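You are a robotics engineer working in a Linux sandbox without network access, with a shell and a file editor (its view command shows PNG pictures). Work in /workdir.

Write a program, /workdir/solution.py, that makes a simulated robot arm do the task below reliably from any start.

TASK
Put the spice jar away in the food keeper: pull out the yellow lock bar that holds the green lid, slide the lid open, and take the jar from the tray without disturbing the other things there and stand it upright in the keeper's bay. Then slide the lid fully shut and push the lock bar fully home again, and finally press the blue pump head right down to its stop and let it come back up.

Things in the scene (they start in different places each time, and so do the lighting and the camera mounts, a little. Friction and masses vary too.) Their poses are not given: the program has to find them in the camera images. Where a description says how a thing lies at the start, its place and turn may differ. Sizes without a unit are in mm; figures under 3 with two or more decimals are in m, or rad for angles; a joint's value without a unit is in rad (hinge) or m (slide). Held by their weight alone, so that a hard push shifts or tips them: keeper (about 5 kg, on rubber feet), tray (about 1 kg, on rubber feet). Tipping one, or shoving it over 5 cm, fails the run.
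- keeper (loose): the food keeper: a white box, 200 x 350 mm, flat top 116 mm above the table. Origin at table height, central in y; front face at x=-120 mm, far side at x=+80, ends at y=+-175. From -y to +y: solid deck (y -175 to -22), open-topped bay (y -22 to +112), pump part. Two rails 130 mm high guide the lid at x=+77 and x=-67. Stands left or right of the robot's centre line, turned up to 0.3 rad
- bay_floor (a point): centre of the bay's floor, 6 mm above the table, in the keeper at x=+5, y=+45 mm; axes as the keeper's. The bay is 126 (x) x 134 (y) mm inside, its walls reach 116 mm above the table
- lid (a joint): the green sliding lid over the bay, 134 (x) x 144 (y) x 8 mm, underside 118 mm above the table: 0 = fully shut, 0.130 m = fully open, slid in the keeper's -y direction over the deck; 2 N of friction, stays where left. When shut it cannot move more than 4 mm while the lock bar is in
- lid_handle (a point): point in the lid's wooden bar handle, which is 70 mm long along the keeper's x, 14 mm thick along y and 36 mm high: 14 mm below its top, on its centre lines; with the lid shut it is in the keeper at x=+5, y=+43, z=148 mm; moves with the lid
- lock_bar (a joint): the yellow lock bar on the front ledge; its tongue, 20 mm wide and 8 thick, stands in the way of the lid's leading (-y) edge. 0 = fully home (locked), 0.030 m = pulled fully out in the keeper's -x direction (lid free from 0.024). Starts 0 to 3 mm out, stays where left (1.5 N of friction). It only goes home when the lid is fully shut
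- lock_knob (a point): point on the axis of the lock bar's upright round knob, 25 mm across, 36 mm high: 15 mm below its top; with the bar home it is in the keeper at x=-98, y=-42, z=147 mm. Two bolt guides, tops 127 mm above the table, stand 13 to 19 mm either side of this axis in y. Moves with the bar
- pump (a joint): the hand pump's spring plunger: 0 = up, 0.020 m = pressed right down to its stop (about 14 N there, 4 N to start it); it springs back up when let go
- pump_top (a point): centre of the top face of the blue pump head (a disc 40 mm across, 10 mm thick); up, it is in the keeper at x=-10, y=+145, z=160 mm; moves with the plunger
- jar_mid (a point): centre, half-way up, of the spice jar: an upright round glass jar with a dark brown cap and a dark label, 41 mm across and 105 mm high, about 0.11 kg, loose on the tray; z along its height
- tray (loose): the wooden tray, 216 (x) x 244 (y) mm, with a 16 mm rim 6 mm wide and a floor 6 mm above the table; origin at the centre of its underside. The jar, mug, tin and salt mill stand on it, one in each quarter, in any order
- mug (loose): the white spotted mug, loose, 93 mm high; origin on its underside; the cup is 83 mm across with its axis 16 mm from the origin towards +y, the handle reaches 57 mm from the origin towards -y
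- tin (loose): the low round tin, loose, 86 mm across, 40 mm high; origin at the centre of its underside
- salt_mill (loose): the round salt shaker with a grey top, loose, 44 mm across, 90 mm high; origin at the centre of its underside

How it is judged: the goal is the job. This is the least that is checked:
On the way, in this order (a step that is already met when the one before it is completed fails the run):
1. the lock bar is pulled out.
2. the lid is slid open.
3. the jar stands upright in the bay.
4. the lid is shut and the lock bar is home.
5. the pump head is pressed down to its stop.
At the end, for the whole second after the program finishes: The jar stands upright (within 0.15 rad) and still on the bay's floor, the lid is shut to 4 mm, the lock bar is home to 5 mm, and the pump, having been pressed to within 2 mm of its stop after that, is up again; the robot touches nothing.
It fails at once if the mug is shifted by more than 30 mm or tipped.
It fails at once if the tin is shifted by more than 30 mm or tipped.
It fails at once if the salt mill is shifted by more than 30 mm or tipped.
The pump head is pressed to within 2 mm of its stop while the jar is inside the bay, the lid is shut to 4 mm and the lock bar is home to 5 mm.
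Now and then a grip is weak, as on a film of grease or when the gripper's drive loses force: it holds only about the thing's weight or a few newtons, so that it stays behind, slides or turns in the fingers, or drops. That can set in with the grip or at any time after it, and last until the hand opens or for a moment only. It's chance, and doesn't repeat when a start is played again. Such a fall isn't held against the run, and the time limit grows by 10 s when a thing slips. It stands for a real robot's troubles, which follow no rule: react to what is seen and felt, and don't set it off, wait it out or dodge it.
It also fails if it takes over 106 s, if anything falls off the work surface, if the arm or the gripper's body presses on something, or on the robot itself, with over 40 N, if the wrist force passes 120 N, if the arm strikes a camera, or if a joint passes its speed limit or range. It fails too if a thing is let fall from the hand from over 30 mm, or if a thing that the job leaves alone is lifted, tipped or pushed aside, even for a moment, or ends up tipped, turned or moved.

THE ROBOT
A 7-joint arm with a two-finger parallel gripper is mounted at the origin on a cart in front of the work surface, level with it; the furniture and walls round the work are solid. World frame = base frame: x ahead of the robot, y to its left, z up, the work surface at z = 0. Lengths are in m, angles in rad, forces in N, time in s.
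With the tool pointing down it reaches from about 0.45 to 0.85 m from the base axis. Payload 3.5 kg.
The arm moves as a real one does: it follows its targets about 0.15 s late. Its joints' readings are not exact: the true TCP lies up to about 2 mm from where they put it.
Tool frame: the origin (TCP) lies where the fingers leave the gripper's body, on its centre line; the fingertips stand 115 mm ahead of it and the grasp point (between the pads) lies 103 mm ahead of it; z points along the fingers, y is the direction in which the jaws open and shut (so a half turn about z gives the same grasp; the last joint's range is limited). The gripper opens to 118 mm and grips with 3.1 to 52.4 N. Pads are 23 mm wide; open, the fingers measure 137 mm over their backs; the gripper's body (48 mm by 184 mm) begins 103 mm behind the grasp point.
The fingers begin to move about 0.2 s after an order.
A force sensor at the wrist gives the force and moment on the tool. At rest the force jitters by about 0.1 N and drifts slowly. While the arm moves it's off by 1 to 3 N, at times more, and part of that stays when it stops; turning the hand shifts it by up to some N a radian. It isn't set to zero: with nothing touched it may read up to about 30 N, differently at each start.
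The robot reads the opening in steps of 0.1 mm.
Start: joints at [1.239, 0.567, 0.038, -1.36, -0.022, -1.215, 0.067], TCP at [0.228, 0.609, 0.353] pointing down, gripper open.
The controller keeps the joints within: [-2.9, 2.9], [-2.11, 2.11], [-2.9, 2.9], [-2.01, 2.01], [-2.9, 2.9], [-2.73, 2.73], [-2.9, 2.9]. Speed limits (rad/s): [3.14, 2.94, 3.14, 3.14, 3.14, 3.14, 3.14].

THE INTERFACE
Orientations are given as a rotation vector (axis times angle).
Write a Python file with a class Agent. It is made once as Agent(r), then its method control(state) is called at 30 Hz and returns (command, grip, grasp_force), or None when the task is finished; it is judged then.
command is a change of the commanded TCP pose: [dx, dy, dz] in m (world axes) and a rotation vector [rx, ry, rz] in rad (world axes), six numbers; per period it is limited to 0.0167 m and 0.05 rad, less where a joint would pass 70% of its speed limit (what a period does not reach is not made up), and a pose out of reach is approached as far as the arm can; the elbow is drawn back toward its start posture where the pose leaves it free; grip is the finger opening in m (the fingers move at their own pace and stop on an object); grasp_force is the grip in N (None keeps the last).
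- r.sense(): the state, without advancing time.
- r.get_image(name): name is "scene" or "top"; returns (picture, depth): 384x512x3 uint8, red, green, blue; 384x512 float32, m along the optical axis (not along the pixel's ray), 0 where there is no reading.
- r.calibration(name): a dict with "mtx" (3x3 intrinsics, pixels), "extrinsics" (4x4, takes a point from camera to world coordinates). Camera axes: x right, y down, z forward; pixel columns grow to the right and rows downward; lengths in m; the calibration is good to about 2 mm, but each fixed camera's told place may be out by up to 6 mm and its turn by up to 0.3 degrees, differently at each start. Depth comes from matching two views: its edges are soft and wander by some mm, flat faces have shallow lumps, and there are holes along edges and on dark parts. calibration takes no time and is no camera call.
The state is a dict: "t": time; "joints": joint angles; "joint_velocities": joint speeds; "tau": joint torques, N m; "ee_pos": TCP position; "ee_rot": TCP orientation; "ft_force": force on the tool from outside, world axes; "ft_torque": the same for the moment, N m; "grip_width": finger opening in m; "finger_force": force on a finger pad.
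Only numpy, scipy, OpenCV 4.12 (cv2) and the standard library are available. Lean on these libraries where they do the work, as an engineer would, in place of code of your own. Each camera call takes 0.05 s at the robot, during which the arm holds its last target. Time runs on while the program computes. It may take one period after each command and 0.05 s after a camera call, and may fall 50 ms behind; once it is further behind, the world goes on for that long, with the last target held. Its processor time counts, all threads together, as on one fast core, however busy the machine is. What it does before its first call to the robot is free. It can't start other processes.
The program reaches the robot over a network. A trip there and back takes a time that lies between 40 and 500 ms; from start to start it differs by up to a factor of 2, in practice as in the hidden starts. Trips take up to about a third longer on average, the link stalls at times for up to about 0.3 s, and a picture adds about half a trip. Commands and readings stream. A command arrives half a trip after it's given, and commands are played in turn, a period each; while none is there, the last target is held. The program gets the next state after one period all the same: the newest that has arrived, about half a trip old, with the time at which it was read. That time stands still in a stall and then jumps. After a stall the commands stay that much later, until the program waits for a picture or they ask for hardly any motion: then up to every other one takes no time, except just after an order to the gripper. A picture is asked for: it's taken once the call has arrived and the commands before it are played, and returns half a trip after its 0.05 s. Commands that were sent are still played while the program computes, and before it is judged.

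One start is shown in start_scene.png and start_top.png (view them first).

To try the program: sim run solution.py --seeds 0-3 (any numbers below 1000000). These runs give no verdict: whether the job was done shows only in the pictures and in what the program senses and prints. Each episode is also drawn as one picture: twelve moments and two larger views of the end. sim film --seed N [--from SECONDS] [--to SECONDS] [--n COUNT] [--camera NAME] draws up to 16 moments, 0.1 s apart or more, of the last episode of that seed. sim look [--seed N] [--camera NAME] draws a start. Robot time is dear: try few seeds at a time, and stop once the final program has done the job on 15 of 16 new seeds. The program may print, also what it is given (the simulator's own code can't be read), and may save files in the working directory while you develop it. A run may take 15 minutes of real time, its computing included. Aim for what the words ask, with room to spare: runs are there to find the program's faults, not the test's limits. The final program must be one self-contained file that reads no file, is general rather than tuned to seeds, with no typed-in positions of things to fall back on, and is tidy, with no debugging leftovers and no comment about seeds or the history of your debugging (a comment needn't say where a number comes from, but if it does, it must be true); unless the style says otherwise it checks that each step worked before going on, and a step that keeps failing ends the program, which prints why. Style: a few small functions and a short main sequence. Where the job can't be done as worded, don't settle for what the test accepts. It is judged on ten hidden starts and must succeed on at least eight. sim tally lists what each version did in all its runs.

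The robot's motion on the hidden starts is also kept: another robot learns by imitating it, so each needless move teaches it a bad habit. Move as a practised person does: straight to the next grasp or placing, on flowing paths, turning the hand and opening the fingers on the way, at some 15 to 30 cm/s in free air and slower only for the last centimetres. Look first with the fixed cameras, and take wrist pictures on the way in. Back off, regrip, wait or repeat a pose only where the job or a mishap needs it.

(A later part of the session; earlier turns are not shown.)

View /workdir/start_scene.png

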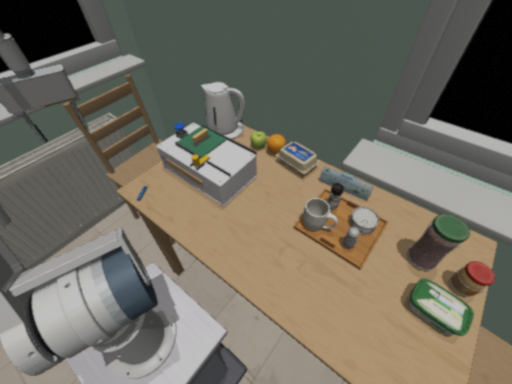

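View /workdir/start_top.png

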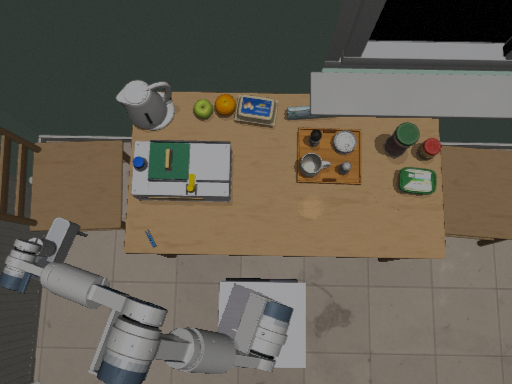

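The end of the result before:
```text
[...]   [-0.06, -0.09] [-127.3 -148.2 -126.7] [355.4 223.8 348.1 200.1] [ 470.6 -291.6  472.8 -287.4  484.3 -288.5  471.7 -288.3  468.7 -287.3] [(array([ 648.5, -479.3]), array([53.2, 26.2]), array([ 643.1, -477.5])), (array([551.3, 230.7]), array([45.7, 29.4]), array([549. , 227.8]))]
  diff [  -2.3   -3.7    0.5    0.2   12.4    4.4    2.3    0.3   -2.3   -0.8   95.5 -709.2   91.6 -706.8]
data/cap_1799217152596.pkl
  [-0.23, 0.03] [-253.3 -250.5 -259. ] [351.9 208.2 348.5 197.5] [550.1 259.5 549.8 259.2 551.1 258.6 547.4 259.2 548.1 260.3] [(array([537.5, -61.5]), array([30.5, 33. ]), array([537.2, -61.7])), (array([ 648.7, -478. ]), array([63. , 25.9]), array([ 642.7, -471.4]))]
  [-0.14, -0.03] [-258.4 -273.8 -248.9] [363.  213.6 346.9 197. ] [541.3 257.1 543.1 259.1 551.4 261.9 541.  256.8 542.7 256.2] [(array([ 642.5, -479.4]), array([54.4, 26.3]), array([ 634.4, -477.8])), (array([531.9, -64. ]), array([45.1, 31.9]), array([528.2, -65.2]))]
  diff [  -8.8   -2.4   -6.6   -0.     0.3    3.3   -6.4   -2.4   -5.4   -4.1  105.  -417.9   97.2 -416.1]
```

```bash
cd /workdir; (sed '/^if __name__/,$d' dev/vis.py; cat <<'E'
import pickle,time
DT=1/30
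def down(yaw): return Rotation.from_euler('z',yaw)*Rotation.from_rotvec([np.pi,0,0])
class Agent:
    def __init__(s,r):
        s.r=r; s.log=[]; s.tag=''; s.st=r.sense(); s.g=s.main()
        s.R=Rotation.from_rotvec(s.st['ee_rot']); s.p=s.st['ee_pos']+s.R.apply([0,0,.103]); s.grip=.118; s.f=15
    def control(s,st):
        s.st=st; p0=s.p-s.R.apply([0,0,.103]); R0=s.R
        s.log.append(dict(st,cmd=s.p.copy(),cmdR=s.R.as_rotvec(),tag=s.tag,grip=s.grip))
        try: next(s.g)
        except StopIteration:
            pickle.dump(s.log,open('/workdir/data/probe.pkl','wb')); return None
        return np.r_[s.p-s.R.apply([0,0,.103])-p0,(s.R*R0.inv()).as_rotvec()],s.grip,s.f
    def go(s,tag,p,R=None,v=.2):
        s.tag=tag;p0=s.p.copy();R0=s.R;w=((R if R is not None else R0)*R0.inv()).as_rotvec()
        n=int(max(np.linalg.norm(p-p0)/v,np.linalg.norm(w)/.7,.4)*30)
        for i in range(1,n+1):
            u=i/n;u=u*u*(3-2*u);s.p=p0+(p-p0)*u;s.R=Rotation.from_rotvec(w*u)*R0;yield
    def wait(s,tag,t):
        s.tag=tag
        for i in range(int(t*30)): yield
    def main(s):
        ws=[View(*s.r.get_image(n),s.r.calibration(n)) for n in('top','scene')]
        ks=[keeper(w) for w in ws];a=np.mean([k['a'][2] for k in ks]);o=np.mean([k['o'].reshape(-1,2)[[0,1,3]].mean(0) for k in ks],0)
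        j=np.mean([min(jar(w,k['lid']),key=lambda c:abs(c[0][1]))[0] for w,k in zip(ws,ks)],0)
        print(o,a,j)
        K=lambda x,y,z:np.r_[o,0]+Rotation.from_euler('z',a).apply([x,y,z])
        R=down(a);s.grip=.05
        yield from s.go('out',np.array([.45,.35,.23]),down(.4))
        yield from s.go('over',K(-.099,-.042,.2),R)
        yield from s.go('down',K(-.099,-.042,.147))
        yield from s.wait('w',.6);s.grip=0
        yield from s.wait('close',1.5)
        yield from s.go('side',K(-.099,-.040,.147));yield from s.wait('side',.5)
        yield from s.go('side',K(-.099,-.044,.147));yield from s.wait('side',.5)
        yield from s.go('side',K(-.099,-.042,.147));yield from s.wait('side',.5)
        yield from s.go('pull',K(-.099-.034,-.042,.147),v=.03);yield from s.wait('pulled',.6)
        s.grip=.05;yield from s.wait('open',1)
        yield from s.go('up',K(-.133,-.042,.2));yield from s.go('over',K(.005,.043,.2));yield from s.go('down',K(.005,.043,.148))
        s.grip=0;yield from s.wait('close',1.2)
        yield from s.go('slide',K(.005,-.077,.148),v=.1);yield from s.go('slide2',K(.005,-.091,.148),v=.015);yield from s.wait('slid',.6)
        s.grip=.07;yield from s.wait('open',1)
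        yield from s.go('up',K(.005,-.091,.2));yield from s.go('over',np.r_[j,.2]);yield from s.go('down',np.r_[j,.09])
        yield from s.wait('w',.5);s.grip=0;yield from s.wait('close',1.2)
        yield from s.go('lift',np.r_[j,.27]);yield from s.wait('w',.6);yield from s.go('carry',K(.005,.05,.27));yield from s.go('lower',K(.005,.05,.1))
        yield from s.go('set',K(.005,.05,.087),v=.012);yield from s.wait('w',.5)
        s.grip=.07;yield from s.wait('open',1)
        yield from s.go('up',K(.005,.05,.2));s.grip=0;yield from s.go('over',K(-.01,.145,.2));yield from s.go('down',K(-.01,.145,.178))
        yield from s.go('press',K(-.01,.145,.149),v=.015);yield from s.wait('w',.6);yield from s.go('up',K(-.01,.145,.2))
E
) > dev/probe.py; sim run dev/probe.py --seeds 0; ls pics
```

```text
seed 0: ran (35.55 s, 0.38 s of it while the program computed)
  peaks (forces smoothed over 0.04 s; joint_speed as a share of its limit): {'wrist_N': 28.42, 'joint_speed': 0.23}
  printed:
    [0.57718314 0.14554586] -0.2931536488400066 [ 0.52457037 -0.28972563]
seed 0 drawn, picture: /workdir/pics/film_7_0.png
1 run
a.png
b.png
c.png
film_7_0.png
```

View /workdir/pics/film_7_0.png

```bash
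cd /workdir; cat > dev/pl.py <<'E'
import pickle,numpy as np
from scipy.spatial.transform import Rotation as Ro
np.set_printoptions(precision=1,suppress=True,linewidth=200,formatter={'float':lambda x:'%7.1f'%x})
L=pickle.load(open('data/probe.pkl','rb'));o=np.array([0.57718314,0.14554586,0]);R=Ro.from_euler('z',-.29315)
f0=L[0]['ft_force']
for i,s in enumerate(L):
    if i%3 or s['tag'] in('out','over','up','carry') and i%15: continue
    p=s['ee_pos']+Ro.from_rotvec(s['ee_rot']).apply([0,0,.103])
    print(i,'%.2f %-6s'%(s['t'],s['tag']),R.inv().apply(s['cmd']-o)*1e3,R.inv().apply(p-s['cmd'])*1e3,R.inv().apply(s['ft_force']-f0),'%.1f %.1f'%(s['grip_width']*1e3,s['finger_force']))
E
python3 dev/pl.py | sed 's/  */ /g'
```

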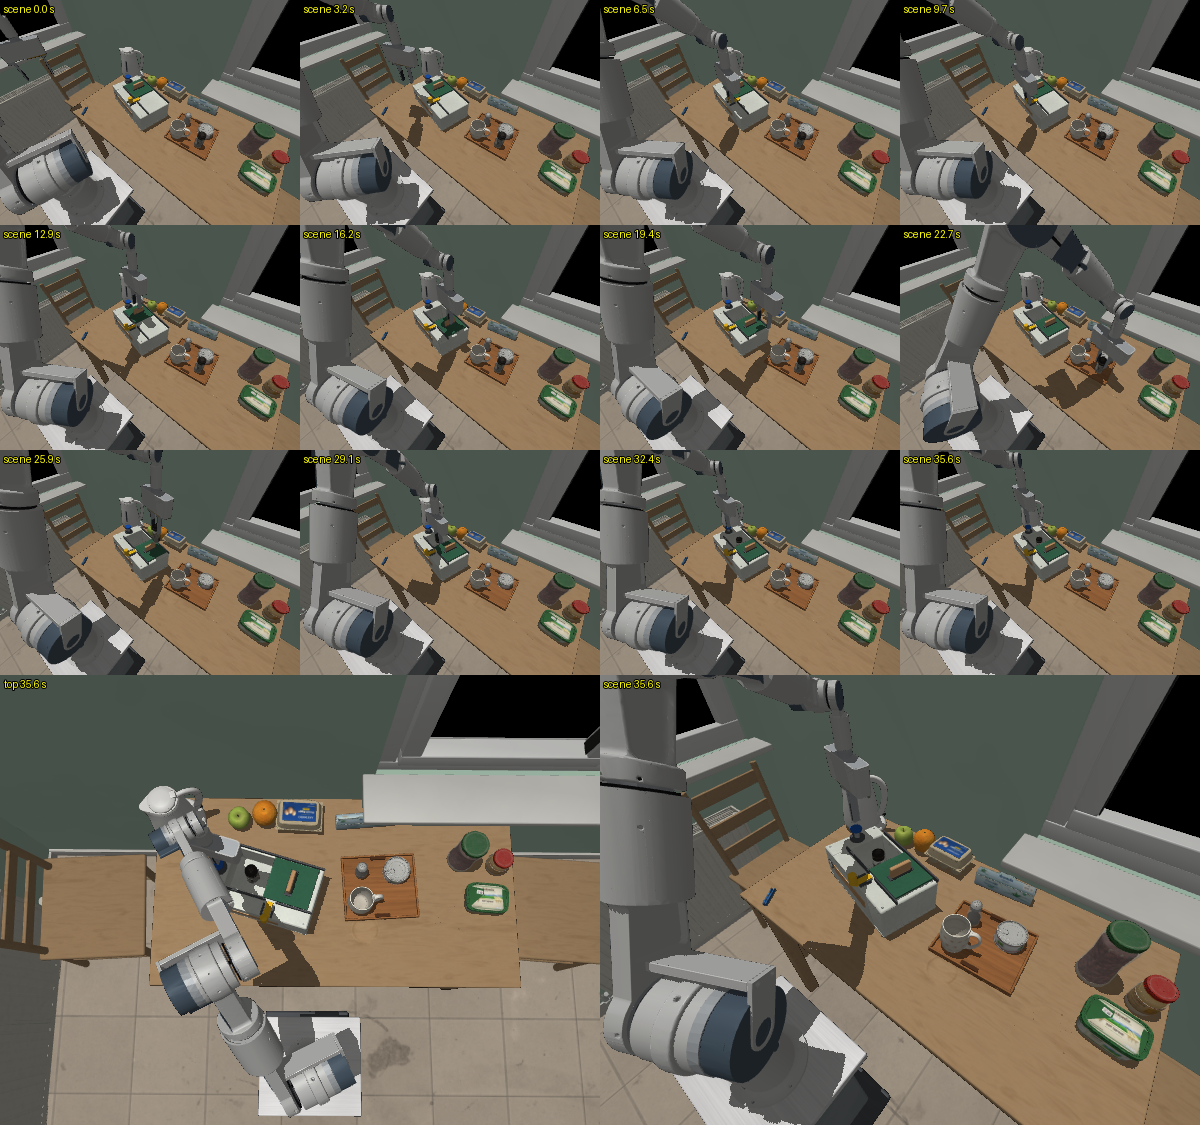

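```text
0 0.00 [ -467.9 342.2 249.6] [ 0.0 0.0 0.0] [ 0.0 0.0 0.0] 117.9 0.0
15 1.34 out [ -408.0 304.0 245.5] [ -48.8 30.4 4.5] [ -1.2 0.7 -1.4] 90.8 0.0
30 1.85 out [ -286.8 226.6 237.2] [ -77.0 49.9 6.4] [ 2.1 -0.1 -0.7] 50.0 0.0
45 2.32 out [ -191.8 166.0 230.7] [ -58.0 37.4 5.1] [ 1.7 1.0 2.0] 50.0 0.0
60 2.86 over [ -165.1 120.2 224.2] [ -14.9 38.0 7.6] [ 3.7 -1.2 0.5] 50.0 0.0
75 3.36 over [ -111.8 -10.6 204.7] [ -32.2 79.8 11.7] [ 4.9 -3.5 -0.7] 50.0 0.0
84 3.63 down [ -99.0 -42.0 199.0] [ -15.6 38.6 6.8] [ 4.0 -4.1 -2.2] 50.0 0.0
87 3.75 down [ -99.0 -42.0 186.3] [ -6.5 16.2 16.4] [ 5.3 -4.2 -0.3] 50.0 0.0
90 3.85 down [ -99.0 -42.0 166.9] [ -1.7 4.5 34.2] [ 6.2 -4.4 0.2] 50.0 0.0
93 3.95 down [ -99.0 -42.0 150.9] [ 0.6 0.6 48.4] [ 5.0 -3.4 0.2] 50.0 0.0
96 4.03 w [ -99.0 -42.0 147.0] [ 2.2 -1.1 47.3] [ 4.6 -3.6 1.6] 50.0 0.0
99 4.15 w [ -99.0 -42.0 147.0] [ 2.3 -1.8 27.1] [ 5.9 -4.9 -0.5] 50.0 0.0
102 4.25 w [ -99.0 -42.0 147.0] [ 1.4 -2.0 11.1] [ 5.5 -4.8 -0.2] 50.0 0.0
105 4.34 w [ -99.0 -42.0 147.0] [ 0.9 -1.8 4.2] [ 4.8 -4.2 -1.0] 50.0 0.0
108 4.42 w [ -99.0 -42.0 147.0] [ 1.0 -1.0 2.6] [ 4.8 -3.9 -0.3] 50.0 0.0
111 4.55 w [ -99.0 -42.0 147.0] [ 0.9 -0.2 2.2] [ 5.2 -3.6 0.0] 50.0 0.0
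114 4.65 close [ -99.0 -42.0 147.0] [ 0.6 0.0 1.7] [ 5.2 -3.8 -0.0] 50.0 0.0
117 4.75 close [ -99.0 -42.0 147.0] [ 0.5 0.1 1.3] [ 5.0 -4.1 0.2] 50.0 0.0
120 4.85 close [ -99.0 -42.0 147.0] [ 0.4 0.1 1.0] [ 5.1 -4.0 -0.0] 50.0 0.0
123 4.95 close [ -99.0 -42.0 147.0] [ 0.3 0.1 0.9] [ 5.1 -3.8 0.0] 50.0 0.0
126 5.04 close [ -99.0 -42.0 147.0] [ 0.3 0.1 0.8] [ 5.0 -4.0 -0.0] 40.6 0.0
129 5.15 close [ -99.0 -42.0 147.0] [ 0.6 4.4 0.4] [ 5.7 3.7 18.4] 24.5 15.0
132 5.22 close [ -99.0 -42.0 147.0] [ 0.6 4.4 0.4] [ 5.4 3.4 18.5] 24.5 15.0
135 5.34 close [ -99.0 -42.0 147.0] [ 0.6 4.4 0.4] [ 5.4 3.3 18.6] 24.5 15.0
138 5.44 close [ -99.0 -42.0 147.0] [ 0.6 4.4 0.4] [ 5.3 3.4 18.6] 24.5 15.0
141 5.55 close [ -99.0 -42.0 147.0] [ 0.6 4.4 0.4] [ 5.4 3.3 18.6] 24.5 15.0
144 5.66 close [ -99.0 -42.0 147.0] [ 0.6 4.4 0.4] [ 5.5 3.4 18.5] 24.5 15.0
147 5.75 close [ -99.0 -42.0 147.0] [ 0.6 4.4 0.4] [ 5.4 3.4 18.5] 24.5 15.0
150 5.85 close [ -99.0 -42.0 147.0] [ 0.6 4.4 0.3] [ 5.4 3.4 18.5] 24.5 15.0
153 5.95 close [ -99.0 -42.0 147.0] [ 0.6 4.4 0.4] [ 5.4 3.4 18.5] 24.5 15.0
156 6.05 close [ -99.0 -42.0 147.0] [ 0.6 4.4 0.4] [ 5.4 3.3 18.6] 24.5 15.0
159 6.15 side [ -99.0 -42.0 147.0] [ 0.6 4.4 0.4] [ 5.5 3.4 18.5] 24.5 15.0
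162 6.25 side [ -99.0 -41.5 147.0] [ 0.6 3.9 0.4] [ 5.4 3.4 18.6] 24.5 15.0
165 6.31 side [ -99.0 -40.8 147.0] [ 0.6 3.1 0.4] [ 5.3 3.4 18.5] 24.5 15.0
168 6.45 side [ -99.0 -40.1 147.0] [ 0.6 2.6 0.4] [ 5.3 3.4 18.5] 24.5 15.0
171 6.54 side [ -99.0 -40.0 147.0] [ 0.6 2.4 0.4] [ 5.4 3.4 18.6] 24.5 15.0
174 6.64 side [ -99.0 -40.0 147.0] [ 0.6 2.4 0.4] [ 5.4 3.3 18.6] 24.5 15.0
177 6.75 side [ -99.0 -40.0 147.0] [ 0.6 2.4 0.4] [ 5.4 3.4 18.6] 24.5 15.0
180 6.85 side [ -99.0 -40.0 147.0] [ 0.6 2.4 0.4] [ 5.4 3.4 18.6] 24.5 15.0
183 6.95 side [ -99.0 -40.0 147.0] [ 0.6 2.4 0.4] [ 5.3 3.4 18.6] 24.5 15.0
186 7.05 side [ -99.0 -40.1 147.0] [ 0.6 2.5 0.4] [ 5.4 3.4 18.6] 24.5 15.0
189 7.13 side [ -99.0 -41.0 147.0] [ 0.6 3.4 0.4] [ 5.3 3.4 18.5] 24.5 15.0
192 7.25 side [ -99.0 -42.5 147.0] [ 0.6 4.9 0.4] [ 5.3 3.4 18.5] 24.5 15.0
195 7.35 side [ -99.0 -43.7 147.0] [ 0.6 6.1 0.4] [ 5.4 3.5 18.6] 24.5 15.0
198 7.42 side [ -99.0 -44.0 147.0] [ 0.6 6.4 0.4] [ 5.3 3.4 18.4] 24.5 15.0
201 7.54 side [ -99.0 -44.0 147.0] [ 0.6 6.4 0.4] [ 5.4 3.6 18.5] 24.5 15.0
204 7.65 side [ -99.0 -44.0 147.0] [ 0.6 6.3 0.3] [ 3.5 6.3 19.5] 24.5 15.0
207 7.73 side [ -99.0 -44.0 147.0] [ 0.7 6.3 0.4] [ 3.5 7.0 19.5] 24.5 15.0
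210 7.85 side [ -99.0 -44.0 147.0] [ 0.7 6.3 0.4] [ 3.6 6.9 19.5] 24.5 15.0
213 7.92 side [ -99.0 -44.0 147.0] [ 0.7 6.3 0.4] [ 3.6 7.0 19.5] 24.5 15.0
216 8.04 side [ -99.0 -43.5 147.0] [ 0.7 5.8 0.4] [ 3.5 7.0 19.5] 24.5 15.0
219 8.15 side [ -99.0 -42.8 147.0] [ 0.7 5.0 0.4] [ 3.6 7.0 19.5] 24.5 15.0
222 8.25 side [ -99.0 -42.1 147.0] [ 0.7 4.4 0.4] [ 3.6 6.9 19.6] 24.5 15.0
225 8.35 side [ -99.0 -42.0 147.0] [ 0.7 4.3 0.4] [ 3.6 6.9 19.6] 24.5 15.0
228 8.44 side [ -99.0 -42.0 147.0] [ 0.7 4.3 0.4] [ 3.5 6.9 19.5] 24.5 15.0
231 8.53 side [ -99.0 -42.0 147.0] [ 0.7 4.3 0.4] [ 3.5 6.9 19.5] 24.5 15.0
234 8.65 side [ -99.0 -42.0 147.0] [ 0.7 4.3 0.4] [ 3.6 6.8 19.4] 24.5 15.0
237 8.75 side [ -99.0 -42.0 147.0] [ 0.7 4.3 0.4] [ 3.6 6.9 19.4] 24.5 15.0
240 8.82 pull [ -99.1 -42.0 147.0] [ 0.8 4.3 0.4] [ 3.6 6.9 19.5] 24.5 15.0
243 8.94 pull [ -100.4 -42.0 147.0] [ 2.0 4.3 0.3] [ 3.7 6.9 19.5] 24.5 15.0
246 9.05 pull [ -102.9 -42.0 147.0] [ 4.6 4.3 0.4] [ 3.6 6.9 19.5] 24.5 15.0
249 9.15 pull [ -106.5 -42.0 147.0] [ 8.2 4.3 0.4] [ 3.7 6.9 19.5] 24.5 15.0
252 9.23 pull [ -110.7 -42.0 147.0] [ 12.4 4.3 0.4] [ 3.5 7.0 19.5] 24.5 15.0
255 9.32 pull [ -115.2 -42.0 147.0] [ 16.5 4.4 0.2] [ 7.0 4.5 27.0] 24.5 15.0
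258 9.44 pull [ -119.8 -42.0 147.0] [ 17.0 4.5 -0.3] [ 6.5 1.5 28.7] 24.5 15.0
261 9.54 pull [ -124.2 -42.0 147.0] [ 17.3 4.5 -0.4] [ 7.2 1.4 25.9] 24.5 15.0
264 9.65 pull [ -128.0 -42.0 147.0] [ 16.3 4.5 -0.4] [ 7.6 1.3 26.0] 24.5 15.0
267 9.72 pull [ -130.9 -42.0 147.0] [ 15.8 4.4 -0.4] [ 6.7 1.8 24.9] 24.5 15.0
270 9.85 pull [ -132.6 -42.0 147.0] [ 12.1 4.4 -0.4] [ 6.7 2.2 25.1] 24.5 15.0
273 9.93 pulled [ -133.0 -42.0 147.0] [ 9.3 4.4 -0.4] [ 6.2 2.6 24.1] 24.5 15.0
276 10.05 pulled [ -133.0 -42.0 147.0] [ 5.8 4.4 -0.4] [ 6.1 3.2 23.4] 24.5 15.0
279 10.13 pulled [ -133.0 -42.0 147.0] [ 5.6 4.4 -0.4] [ 13.0 1.9 16.8] 24.5 15.0
282 10.24 pulled [ -133.0 -42.0 147.0] [ 5.5 4.4 -0.4] [ 14.3 1.6 16.6] 24.5 15.0
285 10.35 pulled [ -133.0 -42.0 147.0] [ 5.5 4.4 -0.4] [ 14.5 1.7 16.9] 24.5 15.0
288 10.45 pulled [ -133.0 -42.0 147.0] [ 5.5 4.4 -0.4] [ 14.4 1.8 17.0] 24.5 15.0
291 10.53 open [ -133.0 -42.0 147.0] [ 5.5 4.4 -0.4] [ 14.5 1.8 17.0] 24.5 15.0
294 10.65 open [ -133.0 -42.0 147.0] [ 5.5 4.4 -0.4] [ 14.5 1.9 17.1] 24.5 15.0
297 10.74 open [ -133.0 -42.0 147.0] [ 5.5 4.4 -0.4] [ 14.5 1.8 17.0] 24.5 15.0
300 10.82 open [ -133.0 -42.0 147.0] [ 5.5 4.4 -0.4] [ 14.4 1.8 17.0] 24.5 15.0
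303 10.95 open [ -133.0 -42.0 147.0] [ 2.2 1.9 -2.1] [ 5.8 -4.7 -0.4] 37.2 0.0
306 11.05 open [ -133.0 -42.0 147.0] [ 0.5 1.1 -2.4] [ 5.6 -3.5 -0.0] 48.4 0.0
309 11.15 open [ -133.0 -42.0 147.0] [ 0.2 0.7 -1.6] [ 4.9 -3.9 -0.3] 49.8 0.0
312 11.26 open [ -133.0 -42.0 147.0] [ 0.1 0.5 -0.5] [ 5.0 -4.2 0.0] 50.0 0.0
315 11.35 open [ -133.0 -42.0 147.0] [ -0.1 0.4 -0.0] [ 4.9 -3.9 -0.1] 50.0 0.0
318 11.45 open [ -133.0 -42.0 147.0] [ -0.1 0.3 0.3] [ 5.0 -3.9 -0.3] 50.0 0.0
330 11.85 up [ -133.0 -42.0 196.1] [ -2.3 -1.8 -46.4] [ 5.3 -4.2 -0.3] 50.0 0.0
345 12.35 over [ -55.4 5.8 200.0] [ -66.5 -41.7 3.7] [ 4.8 -3.5 -0.1] 50.0 0.0
357 12.74 down [ 5.0 43.0 199.0] [ -42.3 -26.4 4.1] [ 4.9 -4.6 0.9] 50.0 0.0
360 12.83 down [ 5.0 43.0 186.5] [ -23.2 -14.8 16.2] [ 4.2 -3.6 0.8] 50.0 0.0
363 12.93 down [ 5.0 43.0 167.6] [ -9.4 -6.4 34.5] [ 6.3 -4.0 -0.3] 50.0 0.0
366 13.05 down [ 5.0 43.0 151.9] [ -2.3 -1.9 47.6] [ 6.0 -3.8 1.0] 50.0 0.0
369 13.15 close [ 5.0 43.0 148.0] [ 0.9 1.3 44.1] [ 6.6 -3.6 1.4] 50.0 0.0
372 13.26 close [ 5.0 43.0 148.0] [ 1.4 1.7 25.6] [ 4.6 -3.2 -0.0] 50.0 0.0
375 13.34 close [ 5.0 43.0 148.0] [ 1.0 1.3 12.2] [ 5.9 -3.8 -0.6] 50.0 0.0
378 13.45 close [ 5.0 43.0 148.0] [ 0.4 0.7 3.6] [ 4.7 -3.3 0.1] 50.0 0.0
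381 13.55 close [ 5.0 43.0 148.0] [ 0.5 0.5 1.7] [ 4.9 -3.5 0.2] 43.7 0.0
384 13.63 close [ 5.0 43.0 148.0] [ 0.4 0.2 0.3] [ 4.9 -3.9 -0.2] 26.8 0.0
387 13.75 close [ 5.0 43.0 148.0] [ 0.5 0.8 -0.4] [ 1.9 -3.2 10.9] 14.0 15.0
390 13.83 close [ 5.0 43.0 148.0] [ 0.5 0.8 -0.4] [ 3.7 -2.6 7.7] 14.0 15.0
393 13.95 close [ 5.0 43.0 148.0] [ 0.4 0.8 -0.4] [ 3.7 -2.3 8.2] 14.0 15.0
396 14.05 close [ 5.0 43.0 148.0] [ 0.4 0.8 -0.4] [ 3.7 -2.3 8.2] 14.0 15.0
399 14.14 close [ 5.0 43.0 148.0] [ 0.4 0.8 -0.4] [ 3.8 -2.3 8.2] 14.0 15.0
402 14.25 close [ 5.0 43.0 148.0] [ 0.4 0.8 -0.4] [ 3.7 -2.4 8.3] 14.0 15.0
405 14.34 slide [ 5.0 42.7 148.0] [ 0.4 1.1 -0.4] [ 3.7 -2.4 8.3] 14.0 15.0
408 14.43 slide [ 5.0 38.9 148.0] [ 0.4 4.8 -0.4] [ 3.8 -2.5 8.2] 14.0 15.0
411 14.53 slide [ 5.0 31.2 148.0] [ 0.4 12.6 -0.4] [ 3.7 -2.5 8.4] 14.0 15.0
414 14.66 slide [ 5.0 20.4 148.0] [ 0.4 23.0 -0.4] [ 3.4 -1.4 9.5] 14.0 15.0
417 14.75 slide [ 5.0 7.4 148.0] [ 0.4 33.1 -0.4] [ 3.8 -1.2 10.1] 14.0 15.0
420 14.83 slide [ 5.0 -7.0 148.0] [ 0.4 42.0 -0.4] [ 3.3 -0.8 9.0] 14.0 15.0
423 14.93 slide [ 5.0 -22.0 148.0] [ 0.5 47.3 -0.4] [ 4.2 -1.1 8.4] 14.0 15.0
426 15.05 slide [ 5.0 -36.7 148.0] [ 0.6 47.5 -0.3] [ 4.0 -1.5 8.5] 14.0 15.0
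429 15.15 slide [ 5.0 -50.2 148.0] [ 0.7 47.0 -0.4] [ 3.6 -0.1 6.9] 14.0 15.0
432 15.24 slide [ 5.0 -61.9 148.0] [ 0.8 45.2 -0.3] [ 5.4 0.1 5.7] 14.0 15.0
435 15.35 slide [ 5.0 -70.7 148.0] [ 0.9 38.2 -0.3] [ 6.1 -1.4 4.8] 14.0 15.0
438 15.44 slide [ 5.0 -75.9 148.0] [ 1.0 30.9 -0.3] [ 6.4 -1.1 5.7] 14.0 15.0
441 15.54 slide2 [ 5.0 -77.1 148.0] [ 1.0 19.8 -0.4] [ 6.0 -1.9 4.3] 14.0 15.0
444 15.64 slide2 [ 5.0 -77.8 148.0] [ 1.1 10.3 -0.3] [ 9.1 -1.9 -0.7] 14.0 15.0
447 15.75 slide2 [ 5.0 -79.2 148.0] [ 1.1 4.5 -0.2] [ 10.8 -2.2 -5.8] 14.0 15.0
450 15.85 slide2 [ 5.0 -81.1 148.0] [ 1.1 4.5 -0.2] [ 10.8 -1.7 -6.8] 14.0 15.0
453 15.95 slide2 [ 5.0 -83.3 148.0] [ 1.1 5.8 -0.2] [ 10.6 -1.3 -5.9] 14.0 15.0
456 16.03 slide2 [ 5.0 -85.5 148.0] [ 1.1 7.0 -0.3] [ 11.0 -1.5 -5.6] 14.0 15.0
459 16.14 slide2 [ 5.0 -87.6 148.0] [ 1.1 7.3 -0.2] [ 11.1 -1.3 -6.0] 14.0 15.0
462 16.25 slide2 [ 5.0 -89.3 148.0] [ 1.1 7.0 -0.3] [ 10.2 3.0 -6.1] 14.0 15.0
465 16.33 slide2 [ 5.0 -90.6 148.0] [ 1.1 8.2 -0.2] [ 10.2 5.5 -6.3] 14.0 15.0
468 16.40 slide2 [ 5.0 -91.0 148.0] [ 1.1 8.5 -0.3] [ 9.6 8.7 -6.8] 14.0 15.0
471 16.55 slid [ 5.0 -91.0 148.0] [ 1.1 8.4 -0.2] [ 9.7 13.8 -7.7] 14.0 15.0
474 16.63 slid [ 5.0 -91.0 148.0] [ 0.8 7.6 -0.3] [ 9.2 12.4 -6.8] 14.0 15.1
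477 16.75 slid [ 5.0 -91.0 148.0] [ 0.6 6.8 -0.3] [ 9.5 12.2 -6.8] 14.0 15.1
480 16.85 slid [ 5.0 -91.0 148.0] [ 0.5 6.7 -0.3] [ 9.4 12.1 -6.4] 14.0 15.1
483 16.95 slid [ 5.0 -91.0 148.0] [ 0.5 6.7 -0.3] [ 9.0 11.9 -6.3] 14.0 15.1
486 17.05 slid [ 5.0 -91.0 148.0] [ 0.5 6.7 -0.3] [ 9.2 12.0 -6.3] 14.0 15.1
489 17.13 open [ 5.0 -91.0 148.0] [ 0.5 6.6 -0.3] [ 9.1 12.2 -6.1] 14.0 15.1
492 17.25 open [ 5.0 -91.0 148.0] [ 0.5 6.7 -0.3] [ 9.0 12.1 -6.3] 14.0 15.1
495 17.35 open [ 5.0 -91.0 148.0] [ 0.5 6.7 -0.3] [ 9.2 12.1 -6.4] 14.0 15.1
498 17.45 open [ 5.0 -91.0 148.0] [ 0.5 6.7 -0.3] [ 9.1 12.1 -6.3] 14.0 15.1
501 17.53 open [ 5.0 -91.0 148.0] [ 0.7 3.5 -0.4] [ 5.1 -3.5 -1.3] 23.4 0.0
504 17.62 open [ 5.0 -91.0 148.0] [ 0.7 1.7 -0.4] [ 5.2 -3.3 -0.4] 41.0 0.0
507 17.74 open [ 5.0 -91.0 148.0] [ 0.6 0.5 0.2] [ 4.6 -3.8 -0.1] 65.9 0.0
510 17.85 open [ 5.0 -91.0 148.0] [ 0.8 -0.4 0.6] [ 5.0 -3.4 -0.1] 69.5 0.0
513 17.94 open [ 5.0 -91.0 148.0] [ 0.9 -0.9 0.8] [ 5.0 -3.5 0.2] 70.0 0.0
516 18.05 open [ 5.0 -91.0 148.0] [ 0.9 -0.6 0.9] [ 5.1 -3.7 0.2] 70.0 0.0
525 18.34 up [ 5.0 -91.0 191.9] [ 0.2 -0.1 -43.1] [ 5.5 -3.7 0.0] 70.0 0.0
540 18.85 over [ 14.5 -137.1 200.0] [ -10.4 44.6 -0.8] [ 4.7 -2.9 0.2] 70.0 0.0
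555 19.35 over [ 42.2 -271.3 200.0] [ -20.5 106.9 2.2] [ 5.3 -4.2 -2.0] 70.0 0.0
570 19.84 over [ 68.6 -398.9 200.0] [ -19.3 94.6 3.4] [ 4.1 -5.6 -1.5] 70.0 0.0
582 20.24 down [ 75.4 -431.9 195.3] [ -7.8 27.5 8.4] [ 4.4 -4.9 -0.2] 70.0 0.0
585 20.35 down [ 75.4 -431.9 174.5] [ -4.3 12.1 28.8] [ 4.7 -4.5 -0.1] 70.0 0.0
588 20.45 down [ 75.4 -431.9 145.0] [ -1.8 3.6 57.3] [ 4.7 -4.0 -0.1] 70.0 0.0
591 20.53 down [ 75.4 -431.9 115.5] [ -0.9 0.9 85.3] [ 5.5 -4.4 0.8] 70.0 0.0
594 20.65 down [ 75.4 -431.9 94.7] [ 3.0 0.1 97.6] [ 6.3 -4.4 1.2] 70.0 0.0
597 20.73 w [ 75.4 -431.9 90.0] [ 3.9 -0.2 86.6] [ 4.5 -4.4 -1.2] 70.0 0.0
600 20.83 w [ 75.4 -431.9 90.0] [ 3.5 -0.6 55.9] [ 4.5 -4.0 0.5] 70.0 0.0
603 20.95 w [ 75.4 -431.9 90.0] [ 2.7 -0.7 23.9] [ 4.3 -5.2 -0.6] 70.0 0.0
606 21.04 w [ 75.4 -431.9 90.0] [ 1.8 -0.4 8.1] [ 4.3 -4.2 -1.3] 70.0 0.0
609 21.15 w [ 75.4 -431.9 90.0] [ 1.5 -0.2 2.7] [ 5.2 -3.5 -0.1] 70.0 0.0
612 21.22 close [ 75.4 -431.9 90.0] [ 1.4 -0.3 2.2] [ 5.5 -3.9 0.5] 70.0 0.0
615 21.32 close [ 75.4 -431.9 90.0] [ 1.0 -0.1 1.5] [ 4.8 -3.6 -0.0] 70.0 0.0
618 21.44 close [ 75.4 -431.9 90.0] [ 0.6 0.2 0.9] [ 4.9 -3.7 0.3] 70.0 0.0
621 21.54 close [ 75.4 -431.9 90.0] [ 0.4 0.5 0.6] [ 4.8 -3.7 0.2] 70.0 0.0
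624 21.64 close [ 75.4 -431.9 90.0] [ 0.2 0.7 0.3] [ 5.1 -3.5 -0.1] 70.0 0.0
627 21.75 close [ 75.4 -431.9 90.0] [ 0.1 1.0 0.0] [ 5.0 -3.4 -0.1] 55.7 0.0
630 21.83 close [ 75.4 -431.9 90.0] [ 0.0 0.9 -0.1] [ 5.3 -3.4 0.3] 40.4 15.0
633 21.93 close [ 75.4 -431.9 90.0] [ 0.1 0.6 -0.1] [ 5.0 -3.2 2.7] 40.4 15.0
636 22.05 close [ 75.4 -431.9 90.0] [ 0.1 0.5 -0.2] [ 4.7 -2.8 5.5] 40.4 15.0
639 22.15 close [ 75.4 -431.9 90.0] [ 0.1 0.4 -0.1] [ 5.0 -3.3 1.3] 40.4 15.0
642 22.15 close [ 75.4 -431.9 90.0] [ 0.1 0.4 -0.1] [ 5.0 -3.3 1.3] 40.4 15.0
645 22.32 close [ 75.4 -431.9 90.0] [ -0.1 0.2 -0.0] [ 5.1 -3.6 -1.0] 40.4 15.0
648 22.44 lift [ 75.4 -431.9 90.7] [ 0.0 0.1 -0.4] [ 5.0 -3.5 -1.0] 40.4 15.0
651 22.52 lift [ 75.4 -431.9 100.7] [ 0.1 0.1 -10.2] [ 5.1 -3.6 -1.0] 40.4 15.0
654 22.62 lift [ 75.4 -431.9 120.0] [ 0.2 0.1 -29.4] [ 5.1 -3.8 -1.0] 40.4 15.0
657 22.75 lift [ 75.4 -431.9 145.8] [ 0.2 0.1 -55.1] [ 5.1 -3.6 -1.1] 40.4 15.0
660 22.84 lift [ 75.4 -431.9 175.0] [ 0.3 0.1 -84.0] [ 5.3 -3.4 -1.6] 40.4 15.0
663 22.95 lift [ 75.4 -431.9 204.7] [ -0.9 0.3 -109.2] [ 4.5 -3.5 -2.1] 40.4 15.0
666 23.04 lift [ 75.4 -431.9 232.0] [ -3.8 0.7 -124.0] [ 3.9 -4.5 -1.7] 40.4 15.0
669 23.15 lift [ 75.4 -431.9 253.8] [ -2.7 0.5 -121.2] [ 4.5 -3.1 -0.9] 40.4 15.0
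672 23.23 lift [ 75.4 -431.9 267.2] [ -2.3 0.5 -111.9] [ 4.2 -3.2 -1.3] 40.4 15.0
675 23.33 w [ 75.4 -431.9 270.0] [ -1.8 0.5 -85.4] [ 4.8 -3.2 -0.7] 40.4 15.0
678 23.45 w [ 75.4 -431.9 270.0] [ -1.5 0.4 -52.1] [ 4.2 -4.1 -0.2] 40.4 15.0
681 23.51 w [ 75.4 -431.9 270.0] [ -1.4 0.3 -37.2] [ 4.0 -1.9 -1.2] 40.4 15.0
684 23.65 w [ 75.4 -431.9 270.0] [ -1.2 0.2 -10.4] [ 4.5 -4.1 -0.9] 40.4 15.0
687 23.75 w [ 75.4 -431.9 270.0] [ -0.9 0.2 -2.2] [ 4.7 -3.6 -0.2] 40.4 15.0
690 23.81 w [ 75.4 -431.9 270.0] [ -0.7 0.3 -0.9] [ 5.5 -3.6 -1.3] 40.4 15.0
705 24.35 carry [ 69.5 -391.5 270.0] [ 6.1 -40.1 0.5] [ 5.2 -3.8 -1.0] 40.4 15.0
720 24.85 carry [ 52.3 -273.6 270.0] [ 17.0 -115.7 1.5] [ 5.8 -4.0 -1.8] 40.4 15.0
735 25.35 carry [ 30.9 -127.3 270.0] [ 21.3 -142.5 1.8] [ 3.2 -5.3 -0.4] 40.4 15.0
750 25.78 carry [ 12.7 -2.7 270.0] [ 18.3 -141.3 1.9] [ 4.2 -3.1 -1.5] 40.4 15.0
765 26.32 carry [ 5.0 50.0 270.0] [ 6.6 -57.8 2.5] [ 5.3 -4.0 -1.5] 40.4 15.0
768 26.43 lower [ 5.0 50.0 263.2] [ 3.5 -36.4 9.2] [ 5.7 -5.0 -1.2] 40.4 15.0
771 26.55 lower [ 5.0 50.0 245.3] [ 1.9 -19.3 26.6] [ 5.2 -3.0 -1.3] 40.4 15.0
774 26.61 lower [ 5.0 50.0 219.8] [ 1.2 -12.8 51.7] [ 4.4 -2.9 -0.1] 40.4 15.0
777 26.74 lower [ 5.0 50.0 190.1] [ 0.2 -3.0 80.6] [ 4.8 -4.1 -1.1] 40.4 15.0
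780 26.85 lower [ 5.0 50.0 159.8] [ -0.6 0.1 109.7] [ 4.3 -4.0 -1.0] 40.4 15.0
783 26.92 lower [ 5.0 50.0 132.5] [ 0.2 2.1 134.4] [ 4.9 -3.3 0.5] 40.4 15.0
786 26.92 lower [ 5.0 50.0 111.7] [ 0.2 2.1 155.3] [ 4.9 -3.3 0.5] 40.4 15.0
789 27.15 lower [ 5.0 50.0 100.8] [ 1.7 3.5 118.8] [ 5.7 -4.8 -0.3] 40.4 15.0
792 27.23 set [ 5.0 50.0 99.9] [ 1.8 3.5 95.4] [ 5.4 -3.5 -1.6] 40.4 15.0
795 27.35 set [ 5.0 50.0 99.1] [ 1.7 3.5 61.4] [ 4.5 -2.6 -2.1] 40.4 15.0
798 27.43 set [ 5.0 50.0 98.0] [ 1.5 3.4 42.2] [ 4.3 -4.1 -1.5] 40.4 15.0
801 27.54 set [ 5.0 50.0 96.4] [ 1.0 3.0 19.0] [ 5.8 -3.4 -2.4] 40.4 15.0
804 27.65 set [ 5.0 50.0 94.7] [ 0.8 2.1 9.3] [ 4.8 -4.0 -1.5] 40.4 15.0
807 27.75 set [ 5.0 50.0 92.9] [ 0.9 1.4 9.0] [ 5.0 -3.9 -0.8] 40.4 15.0
810 27.84 set [ 5.0 50.0 91.1] [ 1.2 1.1 10.4] [ 4.8 -3.9 -0.5] 40.4 15.0
813 27.93 set [ 5.0 50.0 89.5] [ 1.0 0.8 10.7] [ 4.9 -4.3 -1.0] 40.4 15.0
816 28.05 set [ 5.0 50.0 88.2] [ 0.6 0.5 9.5] [ 5.1 -3.7 -0.4] 40.4 15.0
819 28.14 set [ 5.0 50.0 87.3] [ 0.4 0.4 8.4] [ 5.4 -3.3 -1.4] 40.4 15.0
822 28.25 set [ 5.0 50.0 87.0] [ 0.3 0.2 6.5] [ 4.8 -4.0 -1.3] 40.4 15.0
825 28.35 w [ 5.0 50.0 87.0] [ 0.3 0.2 4.7] [ 5.0 -3.6 -1.0] 40.4 15.0
828 28.42 w [ 5.0 50.0 87.0] [ 0.2 0.1 3.6] [ 4.7 -4.0 -0.5] 40.4 15.0
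831 28.42 w [ 5.0 50.0 87.0] [ 0.2 0.1 3.6] [ 4.7 -4.0 -0.5] 40.4 15.0
834 28.42 w [ 5.0 50.0 87.0] [ 0.2 0.1 3.6] [ 4.7 -4.0 -0.5] 40.4 15.0
837 28.74 w [ 5.0 50.0 87.0] [ 0.6 0.1 2.6] [ 2.8 -4.0 18.2] 40.4 15.0
840 28.84 open [ 5.0 50.0 87.0] [ 0.7 0.1 2.7] [ 3.1 -3.7 18.9] 40.4 15.0
843 28.95 open [ 5.0 50.0 87.0] [ 0.6 0.1 2.6] [ 3.3 -3.4 19.6] 40.4 15.0
846 29.02 open [ 5.0 50.0 87.0] [ 0.6 0.0 2.6] [ 3.5 -3.2 20.2] 40.4 15.0
849 29.13 open [ 5.0 50.0 87.0] [ 0.6 0.1 2.6] [ 3.8 -3.1 20.8] 40.4 15.0
852 29.26 open [ 5.0 50.0 87.0] [ 0.6 0.0 2.6] [ 4.0 -2.8 21.4] 40.4 15.0
855 29.34 open [ 5.0 50.0 87.0] [ 0.3 -0.1 2.1] [ 3.7 -4.5 -1.0] 42.2 0.0
858 29.42 open [ 5.0 50.0 87.0] [ -0.1 -0.1 1.0] [ 5.4 -3.7 0.9] 54.8 0.0
861 29.53 open [ 5.0 50.0 87.0] [ -0.4 -0.4 0.1] [ 4.9 -3.5 -0.3] 68.5 0.0
864 29.64 open [ 5.0 50.0 87.0] [ -0.5 -0.5 0.0] [ 5.0 -3.7 -0.1] 69.8 0.0
867 29.74 open [ 5.0 50.0 87.0] [ -0.5 -0.5 0.1] [ 5.2 -3.6 0.0] 70.0 0.0
870 29.81 up [ 5.0 50.0 97.4] [ -0.6 -0.5 -10.3] [ 5.0 -3.6 0.1] 70.0 0.0
885 30.33 over [ 4.2 55.3 200.0] [ -0.2 -6.1 -107.6] [ 5.0 -4.0 -1.9] 70.0 0.0
900 30.84 down [ -10.0 145.0 196.6] [ 16.3 -91.1 2.3] [ 5.6 -5.6 -0.0] 70.0 0.0
903 30.92 down [ -10.0 145.0 189.0] [ 14.1 -77.1 13.3] [ 5.9 -5.7 0.3] 62.2 0.0
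906 31.03 down [ -10.0 145.0 181.4] [ 8.5 -44.6 21.5] [ 4.8 -4.0 -0.8] 37.3 0.0
909 31.12 down [ -10.0 145.0 178.0] [ 4.0 -20.1 23.9] [ 4.7 -3.3 -0.1] 16.3 0.0
912 31.25 press [ -10.0 145.0 177.8] [ 0.2 -2.5 22.2] [ 5.2 -2.3 -0.5] 1.3 0.0
915 31.35 press [ -10.0 145.0 177.1] [ -0.4 -1.1 20.3] [ 5.0 -3.9 0.4] 0.4 0.0
918 31.45 press [ -10.0 145.0 176.1] [ 1.8 1.0 17.2] [ 4.9 -3.8 1.4] 0.4 0.0
921 31.52 press [ -10.0 145.0 174.8] [ 1.8 1.4 12.8] [ 5.1 -3.8 0.4] 0.4 0.0
924 31.66 press [ -10.0 145.0 173.2] [ 0.4 0.8 7.0] [ 5.2 -3.5 -0.2] 0.4 0.0
927 31.75 press [ -10.0 145.0 171.4] [ 0.1 1.0 7.6] [ 5.0 -3.5 0.3] 0.4 0.0
930 31.82 press [ -10.0 145.0 169.3] [ -0.0 1.2 9.1] [ 5.4 -3.6 0.4] 0.4 0.0
933 31.82 press [ -10.0 145.0 167.2] [ -0.0 1.2 11.3] [ 5.4 -3.6 0.4] 0.4 0.0
936 32.01 press [ -10.0 145.0 165.0] [ -0.5 1.4 10.9] [ 4.8 -3.6 0.4] 0.4 0.0
939 32.14 press [ -10.0 145.0 162.8] [ -0.7 1.5 10.7] [ 4.6 -3.6 0.6] 0.4 0.0
942 32.23 press [ -10.0 145.0 160.5] [ -0.4 1.2 11.4] [ 2.6 -2.3 3.7] 0.4 1.9
945 32.34 press [ -10.0 145.0 158.4] [ -0.3 1.1 11.7] [ 2.3 -2.2 4.6] 0.4 2.4
948 32.45 press [ -10.0 145.0 156.3] [ -0.3 1.1 11.5] [ 1.4 -1.6 6.2] 0.4 3.0
951 32.54 press [ -10.0 145.0 154.4] [ -0.3 1.1 11.4] [ 1.3 -1.8 7.4] 0.4 3.5
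954 32.62 press [ -10.0 145.0 152.7] [ -0.3 1.1 11.5] [ 1.1 -2.0 8.2] 0.4 3.9
957 32.73 press [ -10.0 145.0 151.3] [ -0.2 1.1 10.7] [ 1.1 -1.7 9.6] 0.4 4.4
960 32.83 press [ -10.0 145.0 150.2] [ -0.3 1.2 9.8] [ 0.8 -2.2 10.2] 0.4 4.9
963 32.91 press [ -10.0 145.0 149.4] [ -0.2 1.2 9.0] [ 0.4 -2.1 10.7] 0.4 5.3
966 33.05 press [ -10.0 145.0 149.0] [ -0.3 1.2 6.9] [ -0.1 -1.9 12.1] 0.4 5.9
969 33.15 w [ -10.0 145.0 149.0] [ -0.2 1.2 5.4] [ 0.2 -1.7 12.6] 0.4 6.3
972 33.24 w [ -10.0 145.0 149.0] [ -0.2 1.2 4.3] [ -0.1 -1.8 13.1] 0.4 6.6
975 33.35 w [ -10.0 145.0 149.0] [ -0.2 1.2 3.4] [ -1.2 -2.3 19.2] 0.4 9.4
978 33.45 w [ -10.0 145.0 149.0] [ -0.1 1.2 3.4] [ -2.2 -2.6 20.2] 0.4 10.0
981 33.55 w [ -10.0 145.0 149.0] [ -0.1 1.2 3.4] [ -2.4 -2.9 19.7] 0.4 9.8
984 33.65 w [ -10.0 145.0 149.0] [ -0.1 1.2 3.4] [ -2.5 -2.8 19.4] 0.4 9.6
990 33.83 up [ -10.0 145.0 168.2] [ -0.2 1.2 -15.8] [ -2.5 -2.8 19.1] 0.4 9.4
```

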